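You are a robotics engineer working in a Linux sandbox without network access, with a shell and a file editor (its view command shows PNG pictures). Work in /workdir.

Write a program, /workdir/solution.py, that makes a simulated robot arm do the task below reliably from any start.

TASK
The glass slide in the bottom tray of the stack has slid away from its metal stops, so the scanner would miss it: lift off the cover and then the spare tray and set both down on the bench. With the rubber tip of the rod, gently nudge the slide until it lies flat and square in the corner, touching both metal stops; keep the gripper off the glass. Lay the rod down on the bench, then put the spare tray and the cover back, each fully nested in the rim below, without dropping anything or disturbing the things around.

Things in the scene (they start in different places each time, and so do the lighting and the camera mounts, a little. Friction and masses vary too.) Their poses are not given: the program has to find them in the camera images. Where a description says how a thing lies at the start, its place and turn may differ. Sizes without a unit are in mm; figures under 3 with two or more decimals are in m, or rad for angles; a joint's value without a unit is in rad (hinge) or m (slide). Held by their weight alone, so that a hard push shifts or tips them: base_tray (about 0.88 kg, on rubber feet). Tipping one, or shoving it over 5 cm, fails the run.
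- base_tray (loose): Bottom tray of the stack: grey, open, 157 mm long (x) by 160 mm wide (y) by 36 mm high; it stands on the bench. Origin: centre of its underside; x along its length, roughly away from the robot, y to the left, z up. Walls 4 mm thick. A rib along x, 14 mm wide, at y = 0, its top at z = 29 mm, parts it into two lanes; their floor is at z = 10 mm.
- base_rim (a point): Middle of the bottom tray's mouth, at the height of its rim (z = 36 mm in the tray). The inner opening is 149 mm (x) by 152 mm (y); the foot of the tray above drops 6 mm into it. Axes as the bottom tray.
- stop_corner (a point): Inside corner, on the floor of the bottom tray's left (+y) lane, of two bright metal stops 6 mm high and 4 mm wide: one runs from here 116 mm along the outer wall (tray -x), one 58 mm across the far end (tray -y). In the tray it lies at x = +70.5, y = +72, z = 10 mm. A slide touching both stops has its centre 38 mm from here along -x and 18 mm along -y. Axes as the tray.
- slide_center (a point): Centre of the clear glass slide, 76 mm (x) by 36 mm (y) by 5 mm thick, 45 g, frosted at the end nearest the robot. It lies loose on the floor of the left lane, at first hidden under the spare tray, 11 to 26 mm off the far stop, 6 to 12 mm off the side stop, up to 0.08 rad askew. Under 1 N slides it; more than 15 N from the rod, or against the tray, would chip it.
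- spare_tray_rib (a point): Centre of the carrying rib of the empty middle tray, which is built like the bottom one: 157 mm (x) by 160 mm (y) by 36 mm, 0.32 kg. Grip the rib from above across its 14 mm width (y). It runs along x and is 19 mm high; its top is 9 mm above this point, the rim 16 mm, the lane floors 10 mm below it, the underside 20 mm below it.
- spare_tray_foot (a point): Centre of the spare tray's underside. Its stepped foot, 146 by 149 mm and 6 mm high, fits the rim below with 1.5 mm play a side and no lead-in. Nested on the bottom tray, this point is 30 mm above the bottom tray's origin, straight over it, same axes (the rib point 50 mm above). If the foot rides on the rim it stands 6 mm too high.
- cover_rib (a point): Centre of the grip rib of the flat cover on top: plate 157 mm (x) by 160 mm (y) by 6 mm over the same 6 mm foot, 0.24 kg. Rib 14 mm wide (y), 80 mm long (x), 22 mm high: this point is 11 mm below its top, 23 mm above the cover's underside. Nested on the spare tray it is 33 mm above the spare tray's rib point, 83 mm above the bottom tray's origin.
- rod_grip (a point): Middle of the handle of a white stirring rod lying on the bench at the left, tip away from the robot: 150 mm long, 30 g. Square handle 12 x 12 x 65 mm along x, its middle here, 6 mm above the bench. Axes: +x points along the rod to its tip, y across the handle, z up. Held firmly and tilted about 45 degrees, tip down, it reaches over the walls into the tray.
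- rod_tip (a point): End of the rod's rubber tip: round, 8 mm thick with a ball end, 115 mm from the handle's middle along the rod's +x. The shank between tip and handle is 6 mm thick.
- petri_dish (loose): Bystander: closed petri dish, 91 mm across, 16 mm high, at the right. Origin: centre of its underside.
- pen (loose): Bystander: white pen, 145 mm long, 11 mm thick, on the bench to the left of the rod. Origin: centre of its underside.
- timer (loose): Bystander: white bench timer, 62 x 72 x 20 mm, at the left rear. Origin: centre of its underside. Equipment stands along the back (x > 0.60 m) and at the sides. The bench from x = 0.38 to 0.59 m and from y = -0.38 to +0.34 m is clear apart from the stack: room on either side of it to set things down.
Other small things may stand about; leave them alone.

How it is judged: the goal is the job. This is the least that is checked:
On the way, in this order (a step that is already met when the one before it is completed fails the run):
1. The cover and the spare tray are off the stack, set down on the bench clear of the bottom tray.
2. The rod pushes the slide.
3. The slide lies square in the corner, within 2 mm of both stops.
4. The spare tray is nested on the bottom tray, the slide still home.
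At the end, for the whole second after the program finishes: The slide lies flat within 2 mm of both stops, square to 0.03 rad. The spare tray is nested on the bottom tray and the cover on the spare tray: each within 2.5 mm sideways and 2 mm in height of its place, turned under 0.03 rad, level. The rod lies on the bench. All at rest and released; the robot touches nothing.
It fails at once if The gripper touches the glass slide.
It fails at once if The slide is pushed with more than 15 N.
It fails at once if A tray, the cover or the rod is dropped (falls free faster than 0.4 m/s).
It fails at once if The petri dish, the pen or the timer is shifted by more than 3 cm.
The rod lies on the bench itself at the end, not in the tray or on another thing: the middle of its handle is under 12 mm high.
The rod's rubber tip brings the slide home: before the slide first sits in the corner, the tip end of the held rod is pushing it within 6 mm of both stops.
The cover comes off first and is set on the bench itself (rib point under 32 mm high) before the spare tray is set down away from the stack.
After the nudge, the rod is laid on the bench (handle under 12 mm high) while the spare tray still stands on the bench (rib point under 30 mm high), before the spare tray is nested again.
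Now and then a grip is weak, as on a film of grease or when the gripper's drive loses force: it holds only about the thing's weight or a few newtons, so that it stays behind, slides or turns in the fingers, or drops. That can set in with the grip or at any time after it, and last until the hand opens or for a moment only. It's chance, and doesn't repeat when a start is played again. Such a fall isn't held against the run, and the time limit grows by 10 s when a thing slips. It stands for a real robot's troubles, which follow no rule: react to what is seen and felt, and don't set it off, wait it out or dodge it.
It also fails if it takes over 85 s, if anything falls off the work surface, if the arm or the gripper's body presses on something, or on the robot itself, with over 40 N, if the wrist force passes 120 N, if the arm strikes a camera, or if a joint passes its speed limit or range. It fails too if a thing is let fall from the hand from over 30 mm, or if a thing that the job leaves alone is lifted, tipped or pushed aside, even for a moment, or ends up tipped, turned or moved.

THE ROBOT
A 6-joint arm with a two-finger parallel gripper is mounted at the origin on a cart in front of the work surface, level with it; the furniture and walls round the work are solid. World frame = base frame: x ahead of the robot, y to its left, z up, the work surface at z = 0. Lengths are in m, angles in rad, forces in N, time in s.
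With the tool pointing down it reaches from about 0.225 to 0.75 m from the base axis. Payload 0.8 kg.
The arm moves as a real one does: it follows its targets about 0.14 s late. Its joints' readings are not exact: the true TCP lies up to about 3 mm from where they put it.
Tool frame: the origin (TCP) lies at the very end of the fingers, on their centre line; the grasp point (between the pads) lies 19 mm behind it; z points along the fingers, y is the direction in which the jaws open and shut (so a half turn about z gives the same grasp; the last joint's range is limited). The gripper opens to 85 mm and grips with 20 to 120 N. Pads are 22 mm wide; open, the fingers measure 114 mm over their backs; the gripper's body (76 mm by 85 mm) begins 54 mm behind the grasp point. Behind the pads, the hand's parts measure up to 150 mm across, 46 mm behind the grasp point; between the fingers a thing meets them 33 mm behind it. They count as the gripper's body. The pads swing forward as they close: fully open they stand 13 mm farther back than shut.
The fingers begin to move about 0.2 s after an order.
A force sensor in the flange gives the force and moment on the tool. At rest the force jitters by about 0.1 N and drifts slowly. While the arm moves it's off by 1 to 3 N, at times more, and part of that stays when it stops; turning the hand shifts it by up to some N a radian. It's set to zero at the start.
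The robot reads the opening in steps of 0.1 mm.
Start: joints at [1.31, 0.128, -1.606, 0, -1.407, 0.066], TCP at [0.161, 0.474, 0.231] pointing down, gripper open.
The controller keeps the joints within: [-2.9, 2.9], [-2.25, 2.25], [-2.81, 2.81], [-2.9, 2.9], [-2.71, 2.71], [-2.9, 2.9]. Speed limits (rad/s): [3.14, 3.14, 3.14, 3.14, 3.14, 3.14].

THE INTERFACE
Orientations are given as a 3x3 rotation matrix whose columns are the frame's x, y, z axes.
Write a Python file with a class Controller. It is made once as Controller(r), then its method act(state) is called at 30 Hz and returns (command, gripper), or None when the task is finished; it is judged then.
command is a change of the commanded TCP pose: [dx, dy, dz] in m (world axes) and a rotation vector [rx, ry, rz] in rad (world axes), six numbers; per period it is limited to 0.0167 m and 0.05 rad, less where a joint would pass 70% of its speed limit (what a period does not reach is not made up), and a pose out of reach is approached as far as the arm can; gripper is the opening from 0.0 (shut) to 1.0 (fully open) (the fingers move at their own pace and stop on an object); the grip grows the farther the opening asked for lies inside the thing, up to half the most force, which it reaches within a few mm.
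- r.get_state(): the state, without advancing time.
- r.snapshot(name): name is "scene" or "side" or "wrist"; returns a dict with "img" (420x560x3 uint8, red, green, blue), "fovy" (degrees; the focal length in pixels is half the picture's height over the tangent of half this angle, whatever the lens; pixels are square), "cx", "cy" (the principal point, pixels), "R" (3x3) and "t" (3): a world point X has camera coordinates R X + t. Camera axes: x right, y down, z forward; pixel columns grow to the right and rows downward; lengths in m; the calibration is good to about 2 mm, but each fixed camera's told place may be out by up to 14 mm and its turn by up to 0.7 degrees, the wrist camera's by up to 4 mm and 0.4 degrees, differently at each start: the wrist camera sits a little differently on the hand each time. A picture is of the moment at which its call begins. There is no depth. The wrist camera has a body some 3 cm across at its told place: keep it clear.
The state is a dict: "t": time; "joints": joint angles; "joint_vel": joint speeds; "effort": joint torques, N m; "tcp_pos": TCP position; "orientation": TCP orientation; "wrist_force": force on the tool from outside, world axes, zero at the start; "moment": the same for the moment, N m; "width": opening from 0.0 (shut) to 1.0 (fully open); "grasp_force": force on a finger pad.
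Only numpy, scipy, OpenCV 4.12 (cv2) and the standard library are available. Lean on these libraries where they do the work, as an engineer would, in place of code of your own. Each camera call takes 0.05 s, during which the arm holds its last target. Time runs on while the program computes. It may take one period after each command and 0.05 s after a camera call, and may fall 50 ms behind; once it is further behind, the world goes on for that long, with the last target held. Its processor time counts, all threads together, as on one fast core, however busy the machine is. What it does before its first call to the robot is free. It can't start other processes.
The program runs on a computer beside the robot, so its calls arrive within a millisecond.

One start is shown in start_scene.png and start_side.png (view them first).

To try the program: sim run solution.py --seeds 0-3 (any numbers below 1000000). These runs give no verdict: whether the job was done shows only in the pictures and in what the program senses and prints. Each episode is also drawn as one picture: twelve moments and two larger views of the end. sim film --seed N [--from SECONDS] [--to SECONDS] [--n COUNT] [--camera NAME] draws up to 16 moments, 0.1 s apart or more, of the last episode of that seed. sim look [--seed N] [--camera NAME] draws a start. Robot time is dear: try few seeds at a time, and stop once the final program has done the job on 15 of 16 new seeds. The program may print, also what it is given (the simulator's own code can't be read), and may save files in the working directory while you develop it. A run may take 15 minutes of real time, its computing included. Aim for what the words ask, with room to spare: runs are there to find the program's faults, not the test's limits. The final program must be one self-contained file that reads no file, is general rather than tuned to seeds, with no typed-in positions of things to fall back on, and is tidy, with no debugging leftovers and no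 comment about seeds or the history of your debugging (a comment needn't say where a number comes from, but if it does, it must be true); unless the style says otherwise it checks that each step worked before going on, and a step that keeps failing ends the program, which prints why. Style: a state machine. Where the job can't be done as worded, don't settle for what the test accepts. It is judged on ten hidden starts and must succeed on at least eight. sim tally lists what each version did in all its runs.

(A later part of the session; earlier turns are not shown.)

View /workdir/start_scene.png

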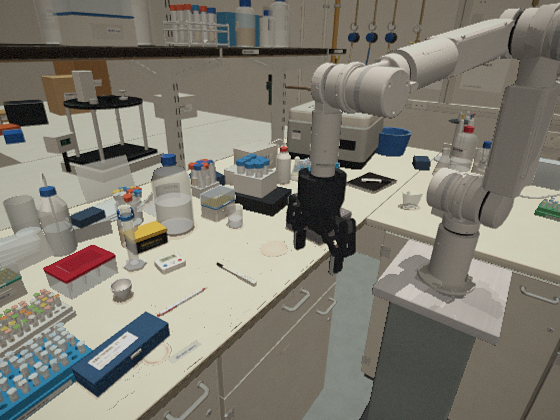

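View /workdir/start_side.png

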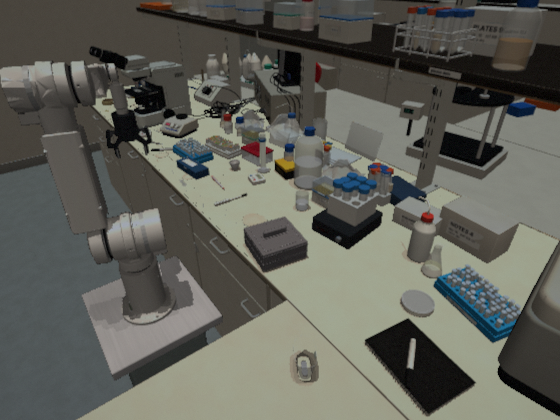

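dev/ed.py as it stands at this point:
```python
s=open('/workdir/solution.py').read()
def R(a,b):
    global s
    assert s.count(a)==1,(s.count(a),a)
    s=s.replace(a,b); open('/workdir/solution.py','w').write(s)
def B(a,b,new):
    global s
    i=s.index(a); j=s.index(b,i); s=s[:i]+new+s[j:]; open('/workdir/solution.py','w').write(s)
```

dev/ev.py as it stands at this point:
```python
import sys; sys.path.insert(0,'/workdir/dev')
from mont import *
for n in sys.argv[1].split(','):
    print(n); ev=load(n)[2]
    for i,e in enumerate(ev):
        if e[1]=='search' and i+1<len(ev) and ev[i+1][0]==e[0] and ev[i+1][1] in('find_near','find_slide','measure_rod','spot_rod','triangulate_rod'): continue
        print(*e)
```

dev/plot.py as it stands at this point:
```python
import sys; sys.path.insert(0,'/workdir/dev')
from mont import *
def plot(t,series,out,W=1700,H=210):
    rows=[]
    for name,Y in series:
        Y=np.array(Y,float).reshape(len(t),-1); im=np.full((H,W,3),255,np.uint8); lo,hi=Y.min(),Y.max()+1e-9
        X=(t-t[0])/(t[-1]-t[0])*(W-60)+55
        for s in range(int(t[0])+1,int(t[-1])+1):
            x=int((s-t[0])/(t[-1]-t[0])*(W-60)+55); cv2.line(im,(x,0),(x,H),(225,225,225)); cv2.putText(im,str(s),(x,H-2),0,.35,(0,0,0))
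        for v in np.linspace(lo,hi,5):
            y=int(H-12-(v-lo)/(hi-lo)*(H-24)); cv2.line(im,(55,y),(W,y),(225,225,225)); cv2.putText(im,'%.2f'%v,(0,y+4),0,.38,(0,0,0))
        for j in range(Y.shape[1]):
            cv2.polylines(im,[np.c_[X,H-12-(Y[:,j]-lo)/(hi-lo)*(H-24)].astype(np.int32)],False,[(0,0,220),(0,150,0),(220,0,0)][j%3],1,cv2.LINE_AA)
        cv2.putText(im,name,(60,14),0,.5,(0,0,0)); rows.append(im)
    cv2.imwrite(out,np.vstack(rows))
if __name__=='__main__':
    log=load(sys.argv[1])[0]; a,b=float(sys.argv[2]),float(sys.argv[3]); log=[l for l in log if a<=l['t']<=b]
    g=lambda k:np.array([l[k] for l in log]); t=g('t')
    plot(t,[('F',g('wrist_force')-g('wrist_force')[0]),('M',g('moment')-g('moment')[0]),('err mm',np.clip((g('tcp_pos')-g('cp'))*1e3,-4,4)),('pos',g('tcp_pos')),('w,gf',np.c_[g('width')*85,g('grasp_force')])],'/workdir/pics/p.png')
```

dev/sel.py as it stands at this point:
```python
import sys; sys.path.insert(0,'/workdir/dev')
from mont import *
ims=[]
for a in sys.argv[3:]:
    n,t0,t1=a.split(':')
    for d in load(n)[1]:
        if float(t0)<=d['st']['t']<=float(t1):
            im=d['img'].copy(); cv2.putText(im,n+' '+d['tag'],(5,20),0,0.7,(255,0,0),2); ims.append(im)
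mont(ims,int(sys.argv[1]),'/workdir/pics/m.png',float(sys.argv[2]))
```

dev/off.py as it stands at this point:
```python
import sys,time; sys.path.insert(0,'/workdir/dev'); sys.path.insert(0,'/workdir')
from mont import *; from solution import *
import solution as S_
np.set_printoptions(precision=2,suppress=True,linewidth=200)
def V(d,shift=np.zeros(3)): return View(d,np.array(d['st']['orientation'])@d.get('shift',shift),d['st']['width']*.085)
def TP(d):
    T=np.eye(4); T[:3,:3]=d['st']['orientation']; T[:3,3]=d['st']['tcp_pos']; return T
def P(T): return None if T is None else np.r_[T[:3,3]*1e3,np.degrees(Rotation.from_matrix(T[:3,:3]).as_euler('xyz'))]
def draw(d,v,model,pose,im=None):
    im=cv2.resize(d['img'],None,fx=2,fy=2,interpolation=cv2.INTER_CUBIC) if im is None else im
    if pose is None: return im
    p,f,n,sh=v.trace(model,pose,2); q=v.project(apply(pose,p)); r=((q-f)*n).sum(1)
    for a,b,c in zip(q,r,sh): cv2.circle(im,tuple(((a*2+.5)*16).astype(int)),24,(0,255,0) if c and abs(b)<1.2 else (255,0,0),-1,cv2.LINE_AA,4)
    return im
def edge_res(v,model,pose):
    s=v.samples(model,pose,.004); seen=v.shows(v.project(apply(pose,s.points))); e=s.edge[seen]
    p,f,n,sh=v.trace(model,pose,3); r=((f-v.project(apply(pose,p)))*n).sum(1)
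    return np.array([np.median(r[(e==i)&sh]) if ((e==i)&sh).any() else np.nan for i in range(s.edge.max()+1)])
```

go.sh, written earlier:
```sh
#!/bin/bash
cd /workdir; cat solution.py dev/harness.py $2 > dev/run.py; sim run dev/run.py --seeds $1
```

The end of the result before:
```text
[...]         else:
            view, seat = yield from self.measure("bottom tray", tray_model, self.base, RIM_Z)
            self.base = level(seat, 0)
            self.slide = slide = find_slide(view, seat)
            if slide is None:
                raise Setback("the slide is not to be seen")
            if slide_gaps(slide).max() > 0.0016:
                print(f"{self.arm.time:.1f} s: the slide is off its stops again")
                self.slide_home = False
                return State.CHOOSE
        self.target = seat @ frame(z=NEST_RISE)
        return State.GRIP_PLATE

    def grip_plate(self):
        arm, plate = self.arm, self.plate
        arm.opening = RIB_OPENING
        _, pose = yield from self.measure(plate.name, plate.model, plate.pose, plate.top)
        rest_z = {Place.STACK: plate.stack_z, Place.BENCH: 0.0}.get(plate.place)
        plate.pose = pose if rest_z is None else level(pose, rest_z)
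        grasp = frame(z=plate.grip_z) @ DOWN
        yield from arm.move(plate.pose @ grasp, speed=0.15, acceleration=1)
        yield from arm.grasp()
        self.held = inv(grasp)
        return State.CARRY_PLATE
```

```bash
cd /workdir/dev; python3 - <<'E'
from ed import *
R('''        y = sign * (SHANK_R + HANDLE_R) / 2
        ends.append(Edge((SHANK_X - 0.002, y, 0), (SHANK_X + 0.002, y, 0), unit(AHEAD + 0.2 * sign * LEFT), WHITE))
''','''        y, outward = sign * (SHANK_R + HANDLE_R) / 2, unit(AHEAD + 0.2 * sign * LEFT)
        ends.append(Edge((SHANK_X - 0.002, y, 0), (SHANK_X + 0.002, y, 0), outward, WHITE))
''')
R('''    sections += [(np.arange(0.06, 0.175, 0.005), frame(z=MOUTH_Y * np.sin(lean), roll=-plate.side * lean))
''','''    sections += [(np.arange(0.06, 0.175, 0.005),
                  frame(z=MOUTH_Y * np.sin(lean), roll=-plate.side * lean))
''')
R('''        gap, speed, self.tip_doubt = (0.005, 0.014, 0.005) if self.rod_on_bench else (0.025, 0.022, 0.012)
''','''        self.tip_doubt = 0.005 if self.rod_on_bench else 0.012
        gap, speed = (0.005, 0.014) if self.rod_on_bench else (0.025, 0.022)
''')
R('''                            self.tool_for_ball(start + self.tip_doubt * UP), speed=0.15, acceleration=1.2)
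''','''                            self.tool_for_ball(start + self.tip_doubt * UP),
                            speed=0.15, acceleration=1.2)
''')
R("def fit(views, model, pose, free, reaches=(7, 3, 2)):","def fit(views, model, pose, free):")
R("    for reach in reaches:","    for reach in (7, 3, 2):")
R('''            if slide_gaps(slide).max() > 0.0016:
                print(f"{self.arm.time:.1f} s: the slide is off its stops again")
                self.slide_home = False
                return State.CHOOSE
''','''            far_gap, side_gap = slide_gaps(slide)
            self.say(f"the slide lies {far_gap * 1e3:.1f} mm off the far stop, "
                     f"{side_gap * 1e3:.1f} mm off the side stop")
            if max(far_gap, side_gap) > 1.6 * HOME_GAP:
                self.slide_home = False
                raise Setback("the slide below is not in its corner", State.CHOOSE)
''')
R('''            print(f"{self.arm.time:.1f} s: done")

''','''            self.say("done")

    def say(self, message):
        print(f"{self.arm.time:.1f} s: {message}")

''')
R('''print(f"{self.arm.time:.1f} s: {self.state.name}, {thing}: {setback}")''','''self.say(f"{self.state.name}, {thing}: {setback}")''')
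R('''print(f"giving up: the work on the {thing} keeps failing")''','''self.say(f"giving up: the work on the {thing} keeps failing")''')
R('''print(f"{arm.time:.1f} s: the {self.plate.name} rides on the rim, shifting it")''','''self.say(f"the {self.plate.name} rides on the rim, shifting it")''')
R('''            raise Setback("it is not yet where it belongs", State.CHOOSE)
''','''            raise Setback("it is not yet where it belongs", State.CHOOSE)
        if plate.place is Place.STACK:
            x, y, z = (inv(self.target) @ pose)[:3, 3] * 1e3
            self.say(f"the {plate.name} is nested, {np.hypot(x, y):.1f} mm aside, {z:+.1f} mm in height")
''')
R('''        if needed is not self.push:
            self.push = needed
            return State.INSPECT_SLIDE
        return State.PUSH_SLIDE
''','''        if needed is not self.push and not self.rod_turned:
            self.push, self.rod_turned = needed, True
            return State.INSPECT_SLIDE
        return State.PUSH_SLIDE
''')
R('''        self.pushes += 1
''','''        self.pushes, self.rod_turned = self.pushes + 1, False
''')
R("        self.pushes = 0\n","        self.pushes = 0\n        self.rod_turned = False     # for the other push, since the last one\n")
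R('''            x, y = (0.008 if self.slide is None else self.slide[0, 3]) - SLIDE_X - 0.014, SLIDE_HOME[1]
''','''            centre = SLIDE_HOME[0] - SLIDE_RANGE if self.slide is None else self.slide[0, 3]
            x, y = centre - SLIDE_X - 0.014, SLIDE_HOME[1]      # the rod must not hide its rear edge
''')
R("HOME_GAP = 0.001 ","SLIDE_RANGE = 0.026                 # the farthest that it starts from the far stop\nHOME_GAP = 0.001 ")
R('''    top: float                      # height of its outline''','''    top: float                      # height of its rim or plate''')
R('''    def grip_plate(self):
''','''    def grip_plate(self):
        """Measure the plate and grip the middle of its rib."""
''')
R('''    def find_rod(self):
''','''    def find_rod(self):
        """Look for the rod on the bench at the left."""
''')
R('''    def grip_rod(self):
''','''    def grip_rod(self):
        """Feel down to what the rod lies on, grip its handle, and measure it in the hand."""
''')
R('''    def check_rod(self):
''','''    def check_rod(self):
        """Rise from the rod and see that it stays on the bench."""
''')
R('''    def update_plate(self, plate, pose):
''','''    def update_plate(self, plate, pose):
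        """Tell a plate's Place from its measured pose."""
''')
R("rod = measure_rod(self.arm.look(), self.rod)\n        if rod is None:\n            raise Setback(\"it is not where it was expected\")","rod = measure_rod(arm.look(), self.rod)\n        if rod is None:\n            raise Setback(\"it is not where it was expected\")")
E
cd ..; dev/go.sh 8-13
```

```text
seed 8: ran (62.82 s, 1.03 s of it while the program computed)
  peaks (forces smoothed over 0.04 s; joint_speed as a share of its limit): {'wrist_N': 31.35, 'joint_speed': 0.55}
  printed:
    LOG r39021
    7.4 s: CARRY_PLATE, cover: the hand bumped into something
    8.6 s: CHECK_PLATE, cover: it is not yet where it belongs
    11.2 s: GRIP_PLATE, cover: the fingers missed it
    46.4 s: the slide lies -0.2 mm off the far stop, 0.3 mm off the side stop
    54.2 s: the spare tray is nested, 0.4 mm aside, +0.0 mm in height
    61.5 s: the cover is nested, 0.6 mm aside, -0.7 mm in height
    61.5 s: done
      [dev] slide gaps [-0.21  0.27] pushes 2
seed 9: ran (66.11 s, 0.71 s of it while the program computed)
  peaks (forces smoothed over 0.04 s; joint_speed as a share of its limit): {'wrist_N': 21.59, 'joint_speed': 0.56}
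  printed:
    LOG r10310
    22.3 s: GRIP_ROD, rod: it is not to be seen in the hand
      [dev] grip 19 t 22.57 LAY_ROD
    22.8 s: LAY_ROD, rod: it slipped out of the fingers
      [dev] grip 0 t 22.77 RECOVER
    49.5 s: the slide lies -0.5 mm off the far stop, -0.0 mm off the side stop
    57.2 s: the spare tray is nested, 0.2 mm aside, -0.0 mm in height
    64.7 s: the cover is nested, 0.3 mm aside, -0.6 mm in height
    64.7 s: done
      [dev] slide gaps [-0.48 -0.01] pushes 2
seed 10: ran (59.89 s, 0.39 s of it while the program computed)
  peaks (forces smoothed over 0.04 s; joint_speed as a share of its limit): {'wrist_N': 13.87, 'joint_speed': 0.57}
  printed:
    LOG r19455
    19.9 s: FIND_ROD, rod: it is not to be seen
    43.6 s: the slide lies 0.0 mm off the far stop, 0.5 mm off the side stop
    51.0 s: the spare tray is nested, 0.2 mm aside, +0.1 mm in height
    58.5 s: the cover is nested, 0.4 mm aside, -0.6 mm in height
    58.5 s: done
      [dev] slide gaps [0.01 0.5 ] pushes 2
seed 11: ran (62.76 s, 0.29 s of it while the program computed)
  peaks (forces smoothed over 0.04 s; joint_speed as a share of its limit): {'wrist_N': 20.29, 'joint_speed': 0.67}
  printed:
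    LOG r16962
      [dev] grip 30 t 12.4 CARRY_PLATE
      [dev] grip 65 t 12.47 CARRY_PLATE
    41.1 s: the slide lies -0.7 mm off the far stop, 0.0 mm off the side stop
    48.9 s: the spare tray is nested, 0.6 mm aside, -0.0 mm in height
      [dev] grip 27 t 51.73 CARRY_PLATE
    52.0 s: CARRY_PLATE, cover: it slipped out of the fingers
      [dev] grip 0 t 52.03 RECOVER
    61.3 s: the cover is nested, 0.3 mm aside, -0.7 mm in height
    61.3 s: done
      [dev] slide gaps [-0.7   0.03] pushes 2
seed 12: ran (58.61 s, 0.09 s of it while the program computed)
  peaks (forces smoothed over 0.04 s; joint_speed as a share of its limit): {'wrist_N': 15.58, 'joint_speed': 0.65}
  printed:
    LOG r24006
    42.0 s: the slide lies -0.1 mm off the far stop, 0.3 mm off the side stop
    49.7 s: the spare tray is nested, 0.3 mm aside, -0.0 mm in height
    57.3 s: the cover is nested, 0.2 mm aside, -0.5 mm in height
    57.3 s: done
      [dev] slide gaps [-0.13  0.27] pushes 2
seed 13: ran (58.82 s, 0.23 s of it while the program computed)
  peaks (forces smoothed over 0.04 s; joint_speed as a share of its limit): {'wrist_N': 18.58, 'joint_speed': 0.64}
  printed:
    LOG r34229
    42.2 s: the slide lies -0.3 mm off the far stop, 0.2 mm off the side stop
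    49.9 s: the spare tray is nested, 0.0 mm aside, -0.0 mm in height
    57.5 s: the cover is nested, 0.6 mm aside, -0.7 mm in height
    57.5 s: done
      [dev] slide gaps [-0.31  0.23] pushes 2
seed 8 drawn, picture: /workdir/pics/film_25_8.png
seed 9 drawn, picture: /workdir/pics/film_25_9.png
seed 10 drawn, picture: /workdir/pics/film_25_10.png
seed 11 drawn, picture: /workdir/pics/film_25_11.png
seed 12 drawn, picture: /workdir/pics/film_25_12.png
seed 13 drawn, picture: /workdir/pics/film_25_13.png
6 run
```

```bash
cd /workdir; ev(){ python3 dev/ev.py $1 | awk -v a=$2 -v b=$3 '$1>=a&&$1<=b'; echo; }; ev r39021 0 22; ev r10310 18 32; ev r19455 18 24; ev r16962 10 17; python3 dev/plot.py r39021 3 13; cp pics/p.png pics/p1.png;  python3 dev/plot.py r10310 20 24; python3 dev/sel.py 4 0.8 r39021:5:14.5 r10310:20:22.5 r19455:19:21
```

View /workdir/pics/m.png

View /workdir/pics/p1.png

View /workdir/pics/p.png

```text
0.0 finger_offset -0.0011189676720191172
0.0 STATE SURVEY
2.32 search [425.1, 96.4, 73.6, 0.0, 0.0, 5.8]
3.4 find_near [420.9, 102.5, 63.6, 0.0, -0.2, 5.8]
3.4 STATE GRIP_PLATE
3.95 find_near [420.4, 102.6, 60.0, -0.0, -0.2, 5.8]
5.27 STATE CARRY_PLATE
5.9 search [420.3, 102.2, 81.9, 0.0, -0.2, 5.8]
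7.37 STATE RECOVER
7.93 STATE CHECK_PLATE
8.6 find_near [486.3, 247.4, 60.0, 0.0, -0.3, -5.1]
8.6 STATE GRIP_PLATE
9.32 find_near [487.4, 249.8, 51.2, 0.0, -0.0, -5.0]
11.22 STATE RECOVER
11.65 STATE SEARCH_PLATE
12.92 search [492.3, 268.6, 1.2, -0.4, -0.3, -5.2]
14.54 find_near [492.1, 270.9, -0.0, -0.0, -0.1, -5.0]
14.54 STATE GRIP_PLATE
16.02 find_near [420.3, 102.3, 30.7, -0.0, -0.1, 5.5]
17.54 STATE CARRY_PLATE
18.18 search [420.1, 101.7, 51.7, 0.1, -0.3, 5.4]
19.92 search [485.0, -112.3, 18.2, -0.0, 0.2, -0.1]
19.92 STATE SET_PLATE_DOWN
21.48 STATE CHECK_PLATE

18.97 spot_rod [500.2, 400.0, 6.0, 0.0, 0.0, -2.4]
18.97 STATE GRIP_ROD
20.32 measure_rod [500.2, 404.2, 6.0, 0.0, 0.0, -4.4]
22.27 measure_rod None
22.27 collar_offset 0.3729625624465138
22.27 STATE LAY_ROD
22.77 STATE RECOVER
23.13 STATE SEARCH_ROD
24.37 spot_rod [496.3, 396.6, 18.0, 0.0, 0.0, 1.2]
25.32 triangulate_rod [500.1, 396.1, -2.6, 0.0, -3.9, 1.4]
25.32 STATE GRIP_ROD
26.57 measure_rod [500.3, 400.3, -2.6, 0.2, -3.9, -0.4]
28.82 measure_rod [500.9, 400.0, -2.6, 0.1, -3.9, -0.2]
28.82 collar_offset -0.014663248893693522
29.57 collar_offset -0.022961904781755076
29.57 STATE INSPECT_SLIDE
31.93 collar_offset 0.3361057786213485
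31.93 find_near [478.9, 53.3, 1.7, 0.0, 0.0, -5.7]
31.93 find_slide [15.9, 45.9, 10.0, 0.0, 0.0, -3.1]
31.93 STATE PUSH_SLIDE

19.91 spot_rod None
20.62 spot_rod [457.7, 418.2, 6.0, 0.0, 0.0, 16.9]
20.62 STATE GRIP_ROD
22.05 measure_rod [458.2, 417.5, 6.0, 0.0, 0.0, 17.2]
23.9 measure_rod [458.4, 416.8, 6.0, 0.0, 0.0, 17.3]
23.9 collar_offset 0.014544641038692057

10.55 find_near [426.5, -38.7, 30.7, 0.0, -0.1, -9.8]
12.07 STATE CARRY_PLATE
12.7 search [425.9, -39.3, 48.7, 0.0, 0.8, -9.8]
14.32 search [484.9, -253.7, 18.1, 0.0, -0.0, 0.0]
14.32 STATE SET_PLATE_DOWN
15.8 STATE CHECK_PLATE
16.53 find_near [485.2, -254.4, 0.6, 0.0, 0.0, 0.0]
16.53 STATE FIND_ROD
```

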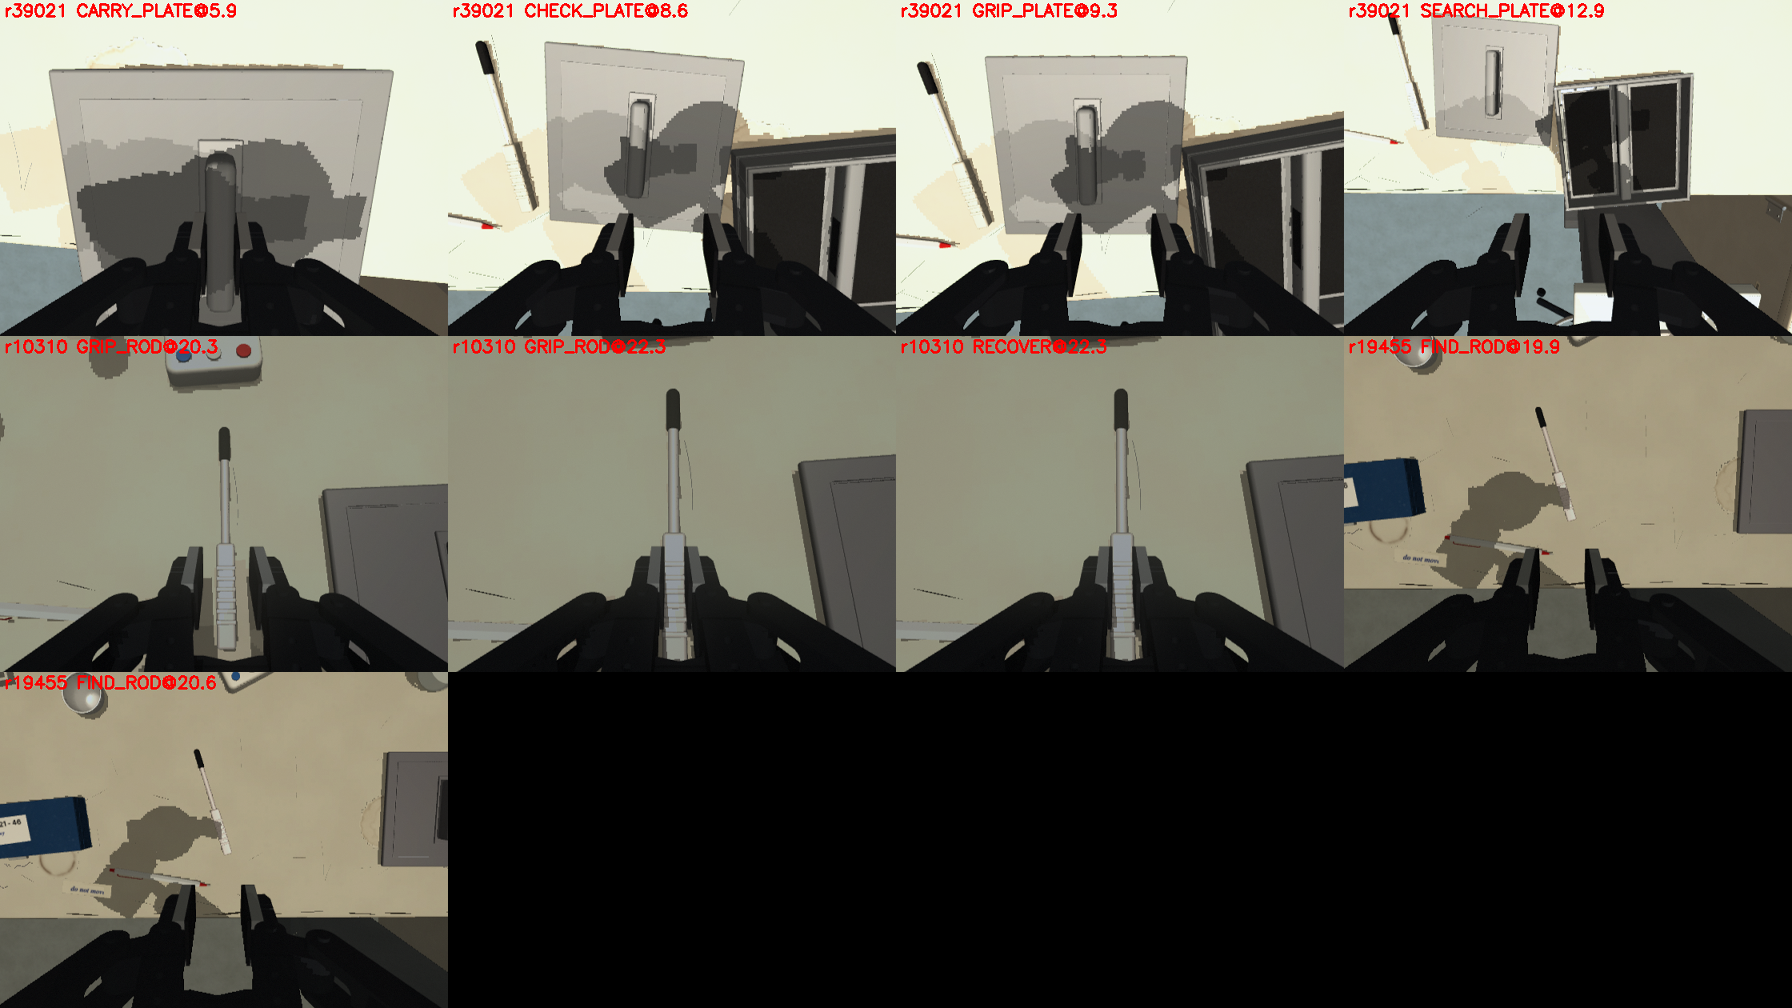

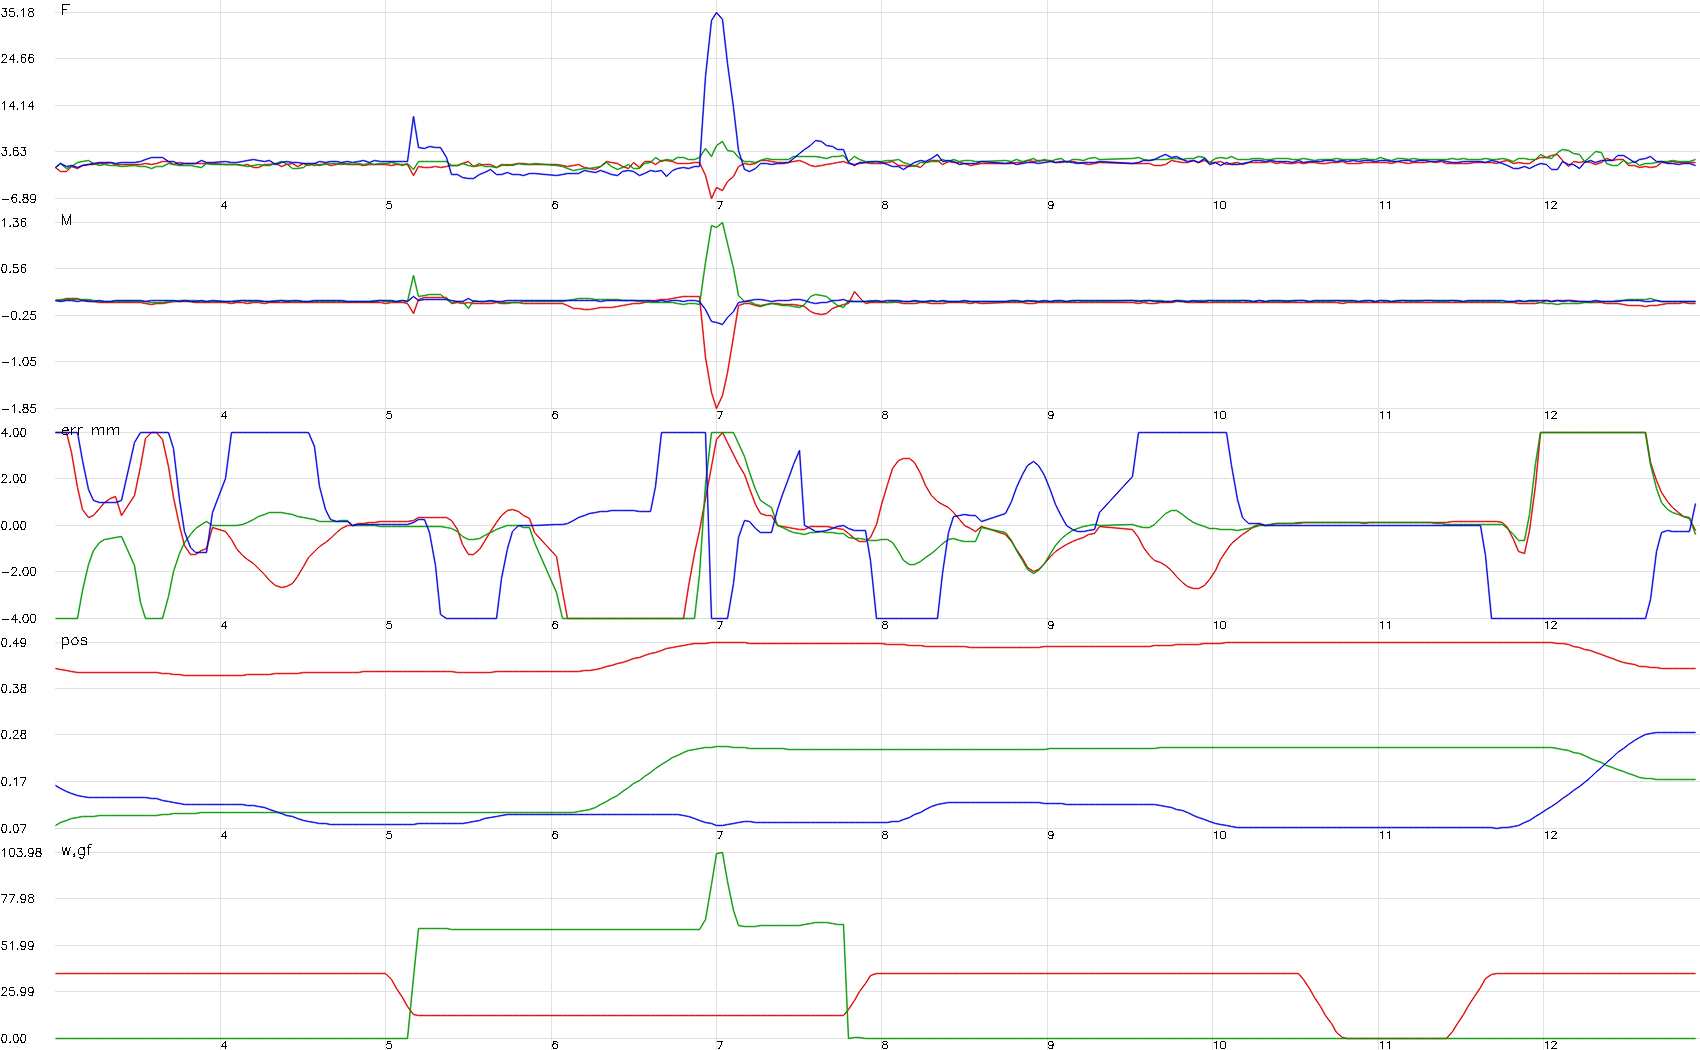

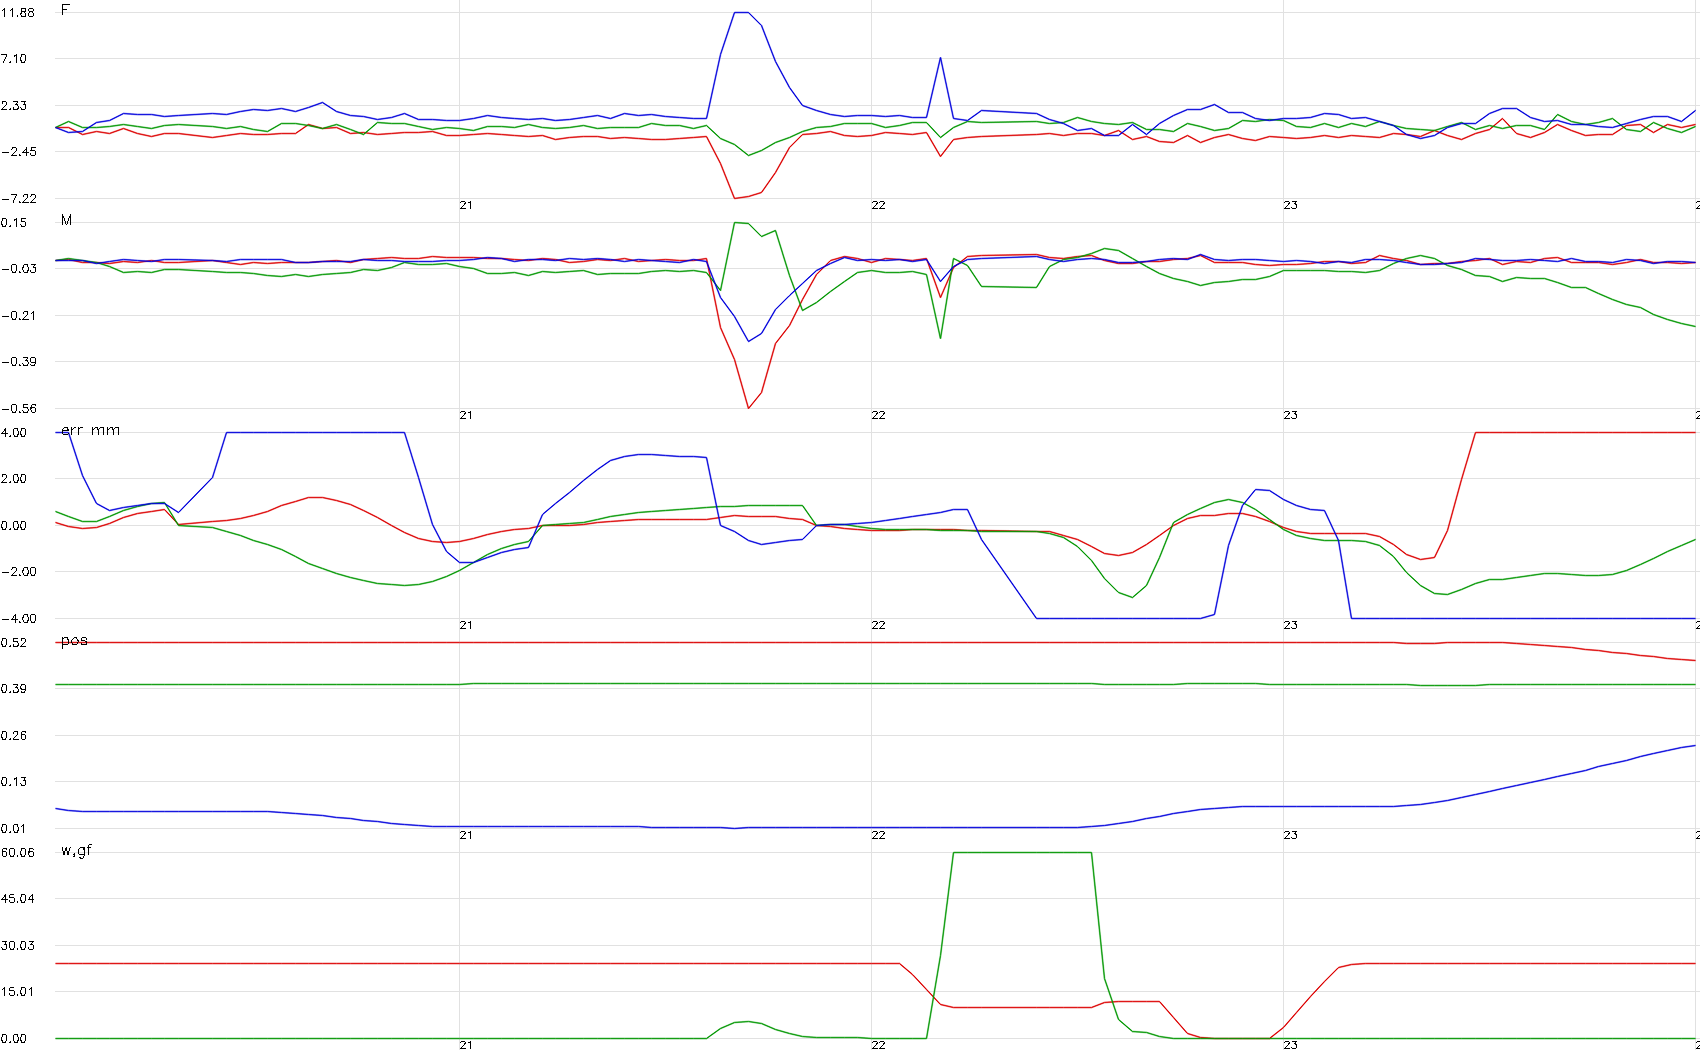

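```bash
cd /workdir/dev; cat > t11.py <<'E'
from off import *
def shot(n,t): return min(load(n)[1],key=lambda d:abs(d['st']['t']-t))
ims=[]
for n,t,g in (('r10310',20.3,frame(.5003,.4003,.006,yaw=-.005)),('r10310',22.2,frame(.5003,.4035,.006,yaw=-.075)),('r19455',19.8,frame(.4577,.4182,.006,yaw=.295))):
    d=shot(n,t); v=V(d); f=fit([v],rod_model,g,FLAT); print(P(f.pose),f.support,P(measure_rod(v,g)))
    p,fd,nn,st=v.trace(rod_model,g,7); res=((fd-v.project(apply(g,p)))*nn).sum(1); print(np.c_[p[:,0]*1e3,p[:,1]*1e3,res,st][::2].T.round(1))
    u=v.project(apply(g,np.array([.06,0,0]))).round().astype(int); print(d['img'][u[1],u[0]-14:u[0]+15].T); print(v.layers[u[1],u[0]-14:u[0]+15,1])
    r0=max(0,u[1]-110); im=draw(d,v,rod_model,f.pose)[2*r0:2*r0+440,2*u[0]-80:2*u[0]+80]; ims.append(im)
    ims.append(cv2.resize(np.dstack([np.clip(128+(v.layers[...,1]+.1)*600,0,255).astype(np.uint8)]*3),None,fx=2,fy=2)[2*r0:2*r0+440,2*u[0]-80:2*u[0]+80])
mont(ims,6,'/workdir/pics/m.png',2)
E
python3 t11.py
```

View /workdir/pics/m.png

```text
[500.16 404.27   6.     0.     0.    -4.43] 0.6153535056385607 [500.16 404.24   6.     0.     0.    -4.42]
[[ 89.5  89.5  38.3  45.5  52.6  59.8  66.9  74.   81.2  34.8  41.9  49.   56.2  63.3  70.5  77.6  84.7  95.7 104.8  91.2 100.2 109.3]
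 [ -1.2   1.3   3.    3.    3.    3.    3.    3.    3.   -3.   -3.   -3.   -3.   -3.   -3.   -3.   -3.    4.    4.   -4.   -4.   -4. ]
 [ -0.6  -2.3  -6.1  -6.3  -6.4  -6.5  -3.9  -4.1  -6.   -2.3  -1.9  -1.6  -1.1  -0.7  -0.2   0.2   0.5  -5.   -5.3   5.1   5.7   5.9]
 [  1.5   0.6   2.    1.8   1.8   1.9   1.3   0.9   1.    2.    1.9   2.1   2.1   2.2   2.3   2.1   1.9   1.5   1.6   1.4   1.6   1.6]]
[[153 152 153 153 152 153 153 152 153 152 153 120 108 129 145 153 151 155 153 150 139 119  91  99 100 149 153 153 154]
 [153 152 153 153 153 153 153 153 153 153 153 116 105 125 142 154 157 159 158 147 135 115  88  96  97 149 154 153 154]
 [133 132 132 132 132 132 132 133 132 132 132 101  95 115 131 143 155 162 149 137 125 106  78  83  84 128 132 131 131]]
[-0.13 -0.14 -0.14 -0.14 -0.14 -0.14 -0.14 -0.13 -0.14 -0.14 -0.14 -0.16 -0.12 -0.11 -0.1  -0.06  0.03  0.04 -0.03 -0.09 -0.1  -0.11 -0.14 -0.17 -0.16 -0.15 -0.14 -0.15 -0.16]
[500.35 404.35   6.     0.     0.    -4.36] 0.953023246291298 [500.35 404.35   6.     0.     0.    -4.36]
[[ 89.5  89.5  24.8  38.3  45.5  52.6  59.8  66.9  74.   81.2  34.8  41.9  49.   56.2  63.3  70.5  77.6  84.7  95.7 104.8  91.2 100.2 109.3]
 [ -1.2   1.3  -6.1   3.    3.    3.    3.    3.    3.    3.   -3.   -3.   -3.   -3.   -3.   -3.   -3.   -3.    4.    4.   -4.   -4.   -4. ]
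 [ -0.5   0.3  -5.3  -3.5  -3.5  -3.5  -3.4  -3.4  -3.4  -3.4  -6.4  -6.4  -6.4  -2.   -6.5  -6.4  -6.3  -6.3   1.8   1.7  -1.2  -1.2  -1.6]
 [  1.2   1.4   2.2   2.2   2.2   2.2   2.1   2.    1.8   1.8   1.9   1.8   1.7   1.    2.1   2.    1.9   1.7   1.6   1.6   1.3   1.9   1.8]]
[[148 148 148 148 149 149  97 112 128 141 147 147 148 149 147 149 141 129 113  85  95 143 148 149 148 149 148 148 149]
 [148 149 148 149 149 149  94 109 125 135 145 152 154 153 153 147 137 125 109  83  92 144 148 150 149 149 149 148 149]
 [128 129 129 129 128 129  84 100 115 126 135 147 156 157 145 135 126 116 101  74  79 123 127 127 127 128 128 127 127]]
[-0.14 -0.13 -0.13 -0.13 -0.15 -0.14 -0.13 -0.11 -0.1  -0.11 -0.08  0.    0.05  0.05 -0.01 -0.09 -0.11 -0.1  -0.11 -0.13 -0.17 -0.14 -0.15 -0.15 -0.15 -0.15 -0.14 -0.15 -0.15]
[457.7  418.14   6.     0.     0.    16.96] 0.9965895948110278 [457.71 418.13   6.     0.     0.    16.96]
[[ 89.5  89.5 -26.2 -18.9 -11.6  -4.3   3.   10.2  17.5  24.8 -26.2 -18.9 -11.6  -4.3   3.   10.2  17.5  24.8  38.3  45.5  52.6  59.8  66.9  74.   81.2  34.8  41.9  49.   56.2  63.3  70.5  77.6
   84.7  95.7 104.8  91.2 100.2 109.3]
 [ -1.3   1.2   6.1   6.1   6.1   6.1   6.1   6.1   6.1   6.1  -6.1  -6.1  -6.1  -6.1  -6.1  -6.1  -6.1  -6.1   3.    3.    3.    3.    3.    3.    3.   -3.   -3.   -3.   -3.   -3.   -3.   -3.
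   -3.    4.    4.   -4.   -4.   -4. ]
 [  0.   -0.   -1.   -0.   -0.1  -0.3  -0.2  -0.2  -0.6  -0.8  -1.   -0.1  -0.1   0.2  -0.1  -1.   -1.1  -1.   -0.6  -0.6  -0.3  -0.3  -0.7  -0.5  -0.2  -0.5  -0.3  -1.3  -0.2  -0.5  -0.2  -0.7
   -0.2  -0.    0.1  -0.   -0.1  -0. ]
 [  2.7   2.7   1.4   1.2   1.    1.    0.9   1.1   1.2   1.2   2.2   1.3   1.3   1.    1.    1.7   1.8   2.    1.    1.1   1.2   1.    0.9   0.9   0.9   1.    1.1   1.    1.1   1.    1.    1.
    1.    2.8   2.9   2.6   3.    3. ]]
[[169 168 167 168 168 169 169 168 168 168 103 114 160 183 199 188 167 146 169 168 168 168 169 168 169 170 168 168 168]
 [160 159 158 159 158 158 158 157 158 158  96 105 147 168 192 173 153 136 157 159 158 157 158 158 159 160 159 159 159]
 [130 130 129 131 130 131 131 130 131 130  79  92 132 151 175 157 138 113 129 131 130 130 131 131 131 131 131 130 131]]
[-0.25 -0.25 -0.25 -0.24 -0.25 -0.24 -0.24 -0.25 -0.24 -0.25 -0.25 -0.2  -0.18 -0.19 -0.13 -0.17 -0.18 -0.24 -0.26 -0.24 -0.25 -0.25 -0.24 -0.24 -0.24 -0.25 -0.24 -0.25 -0.24]
```

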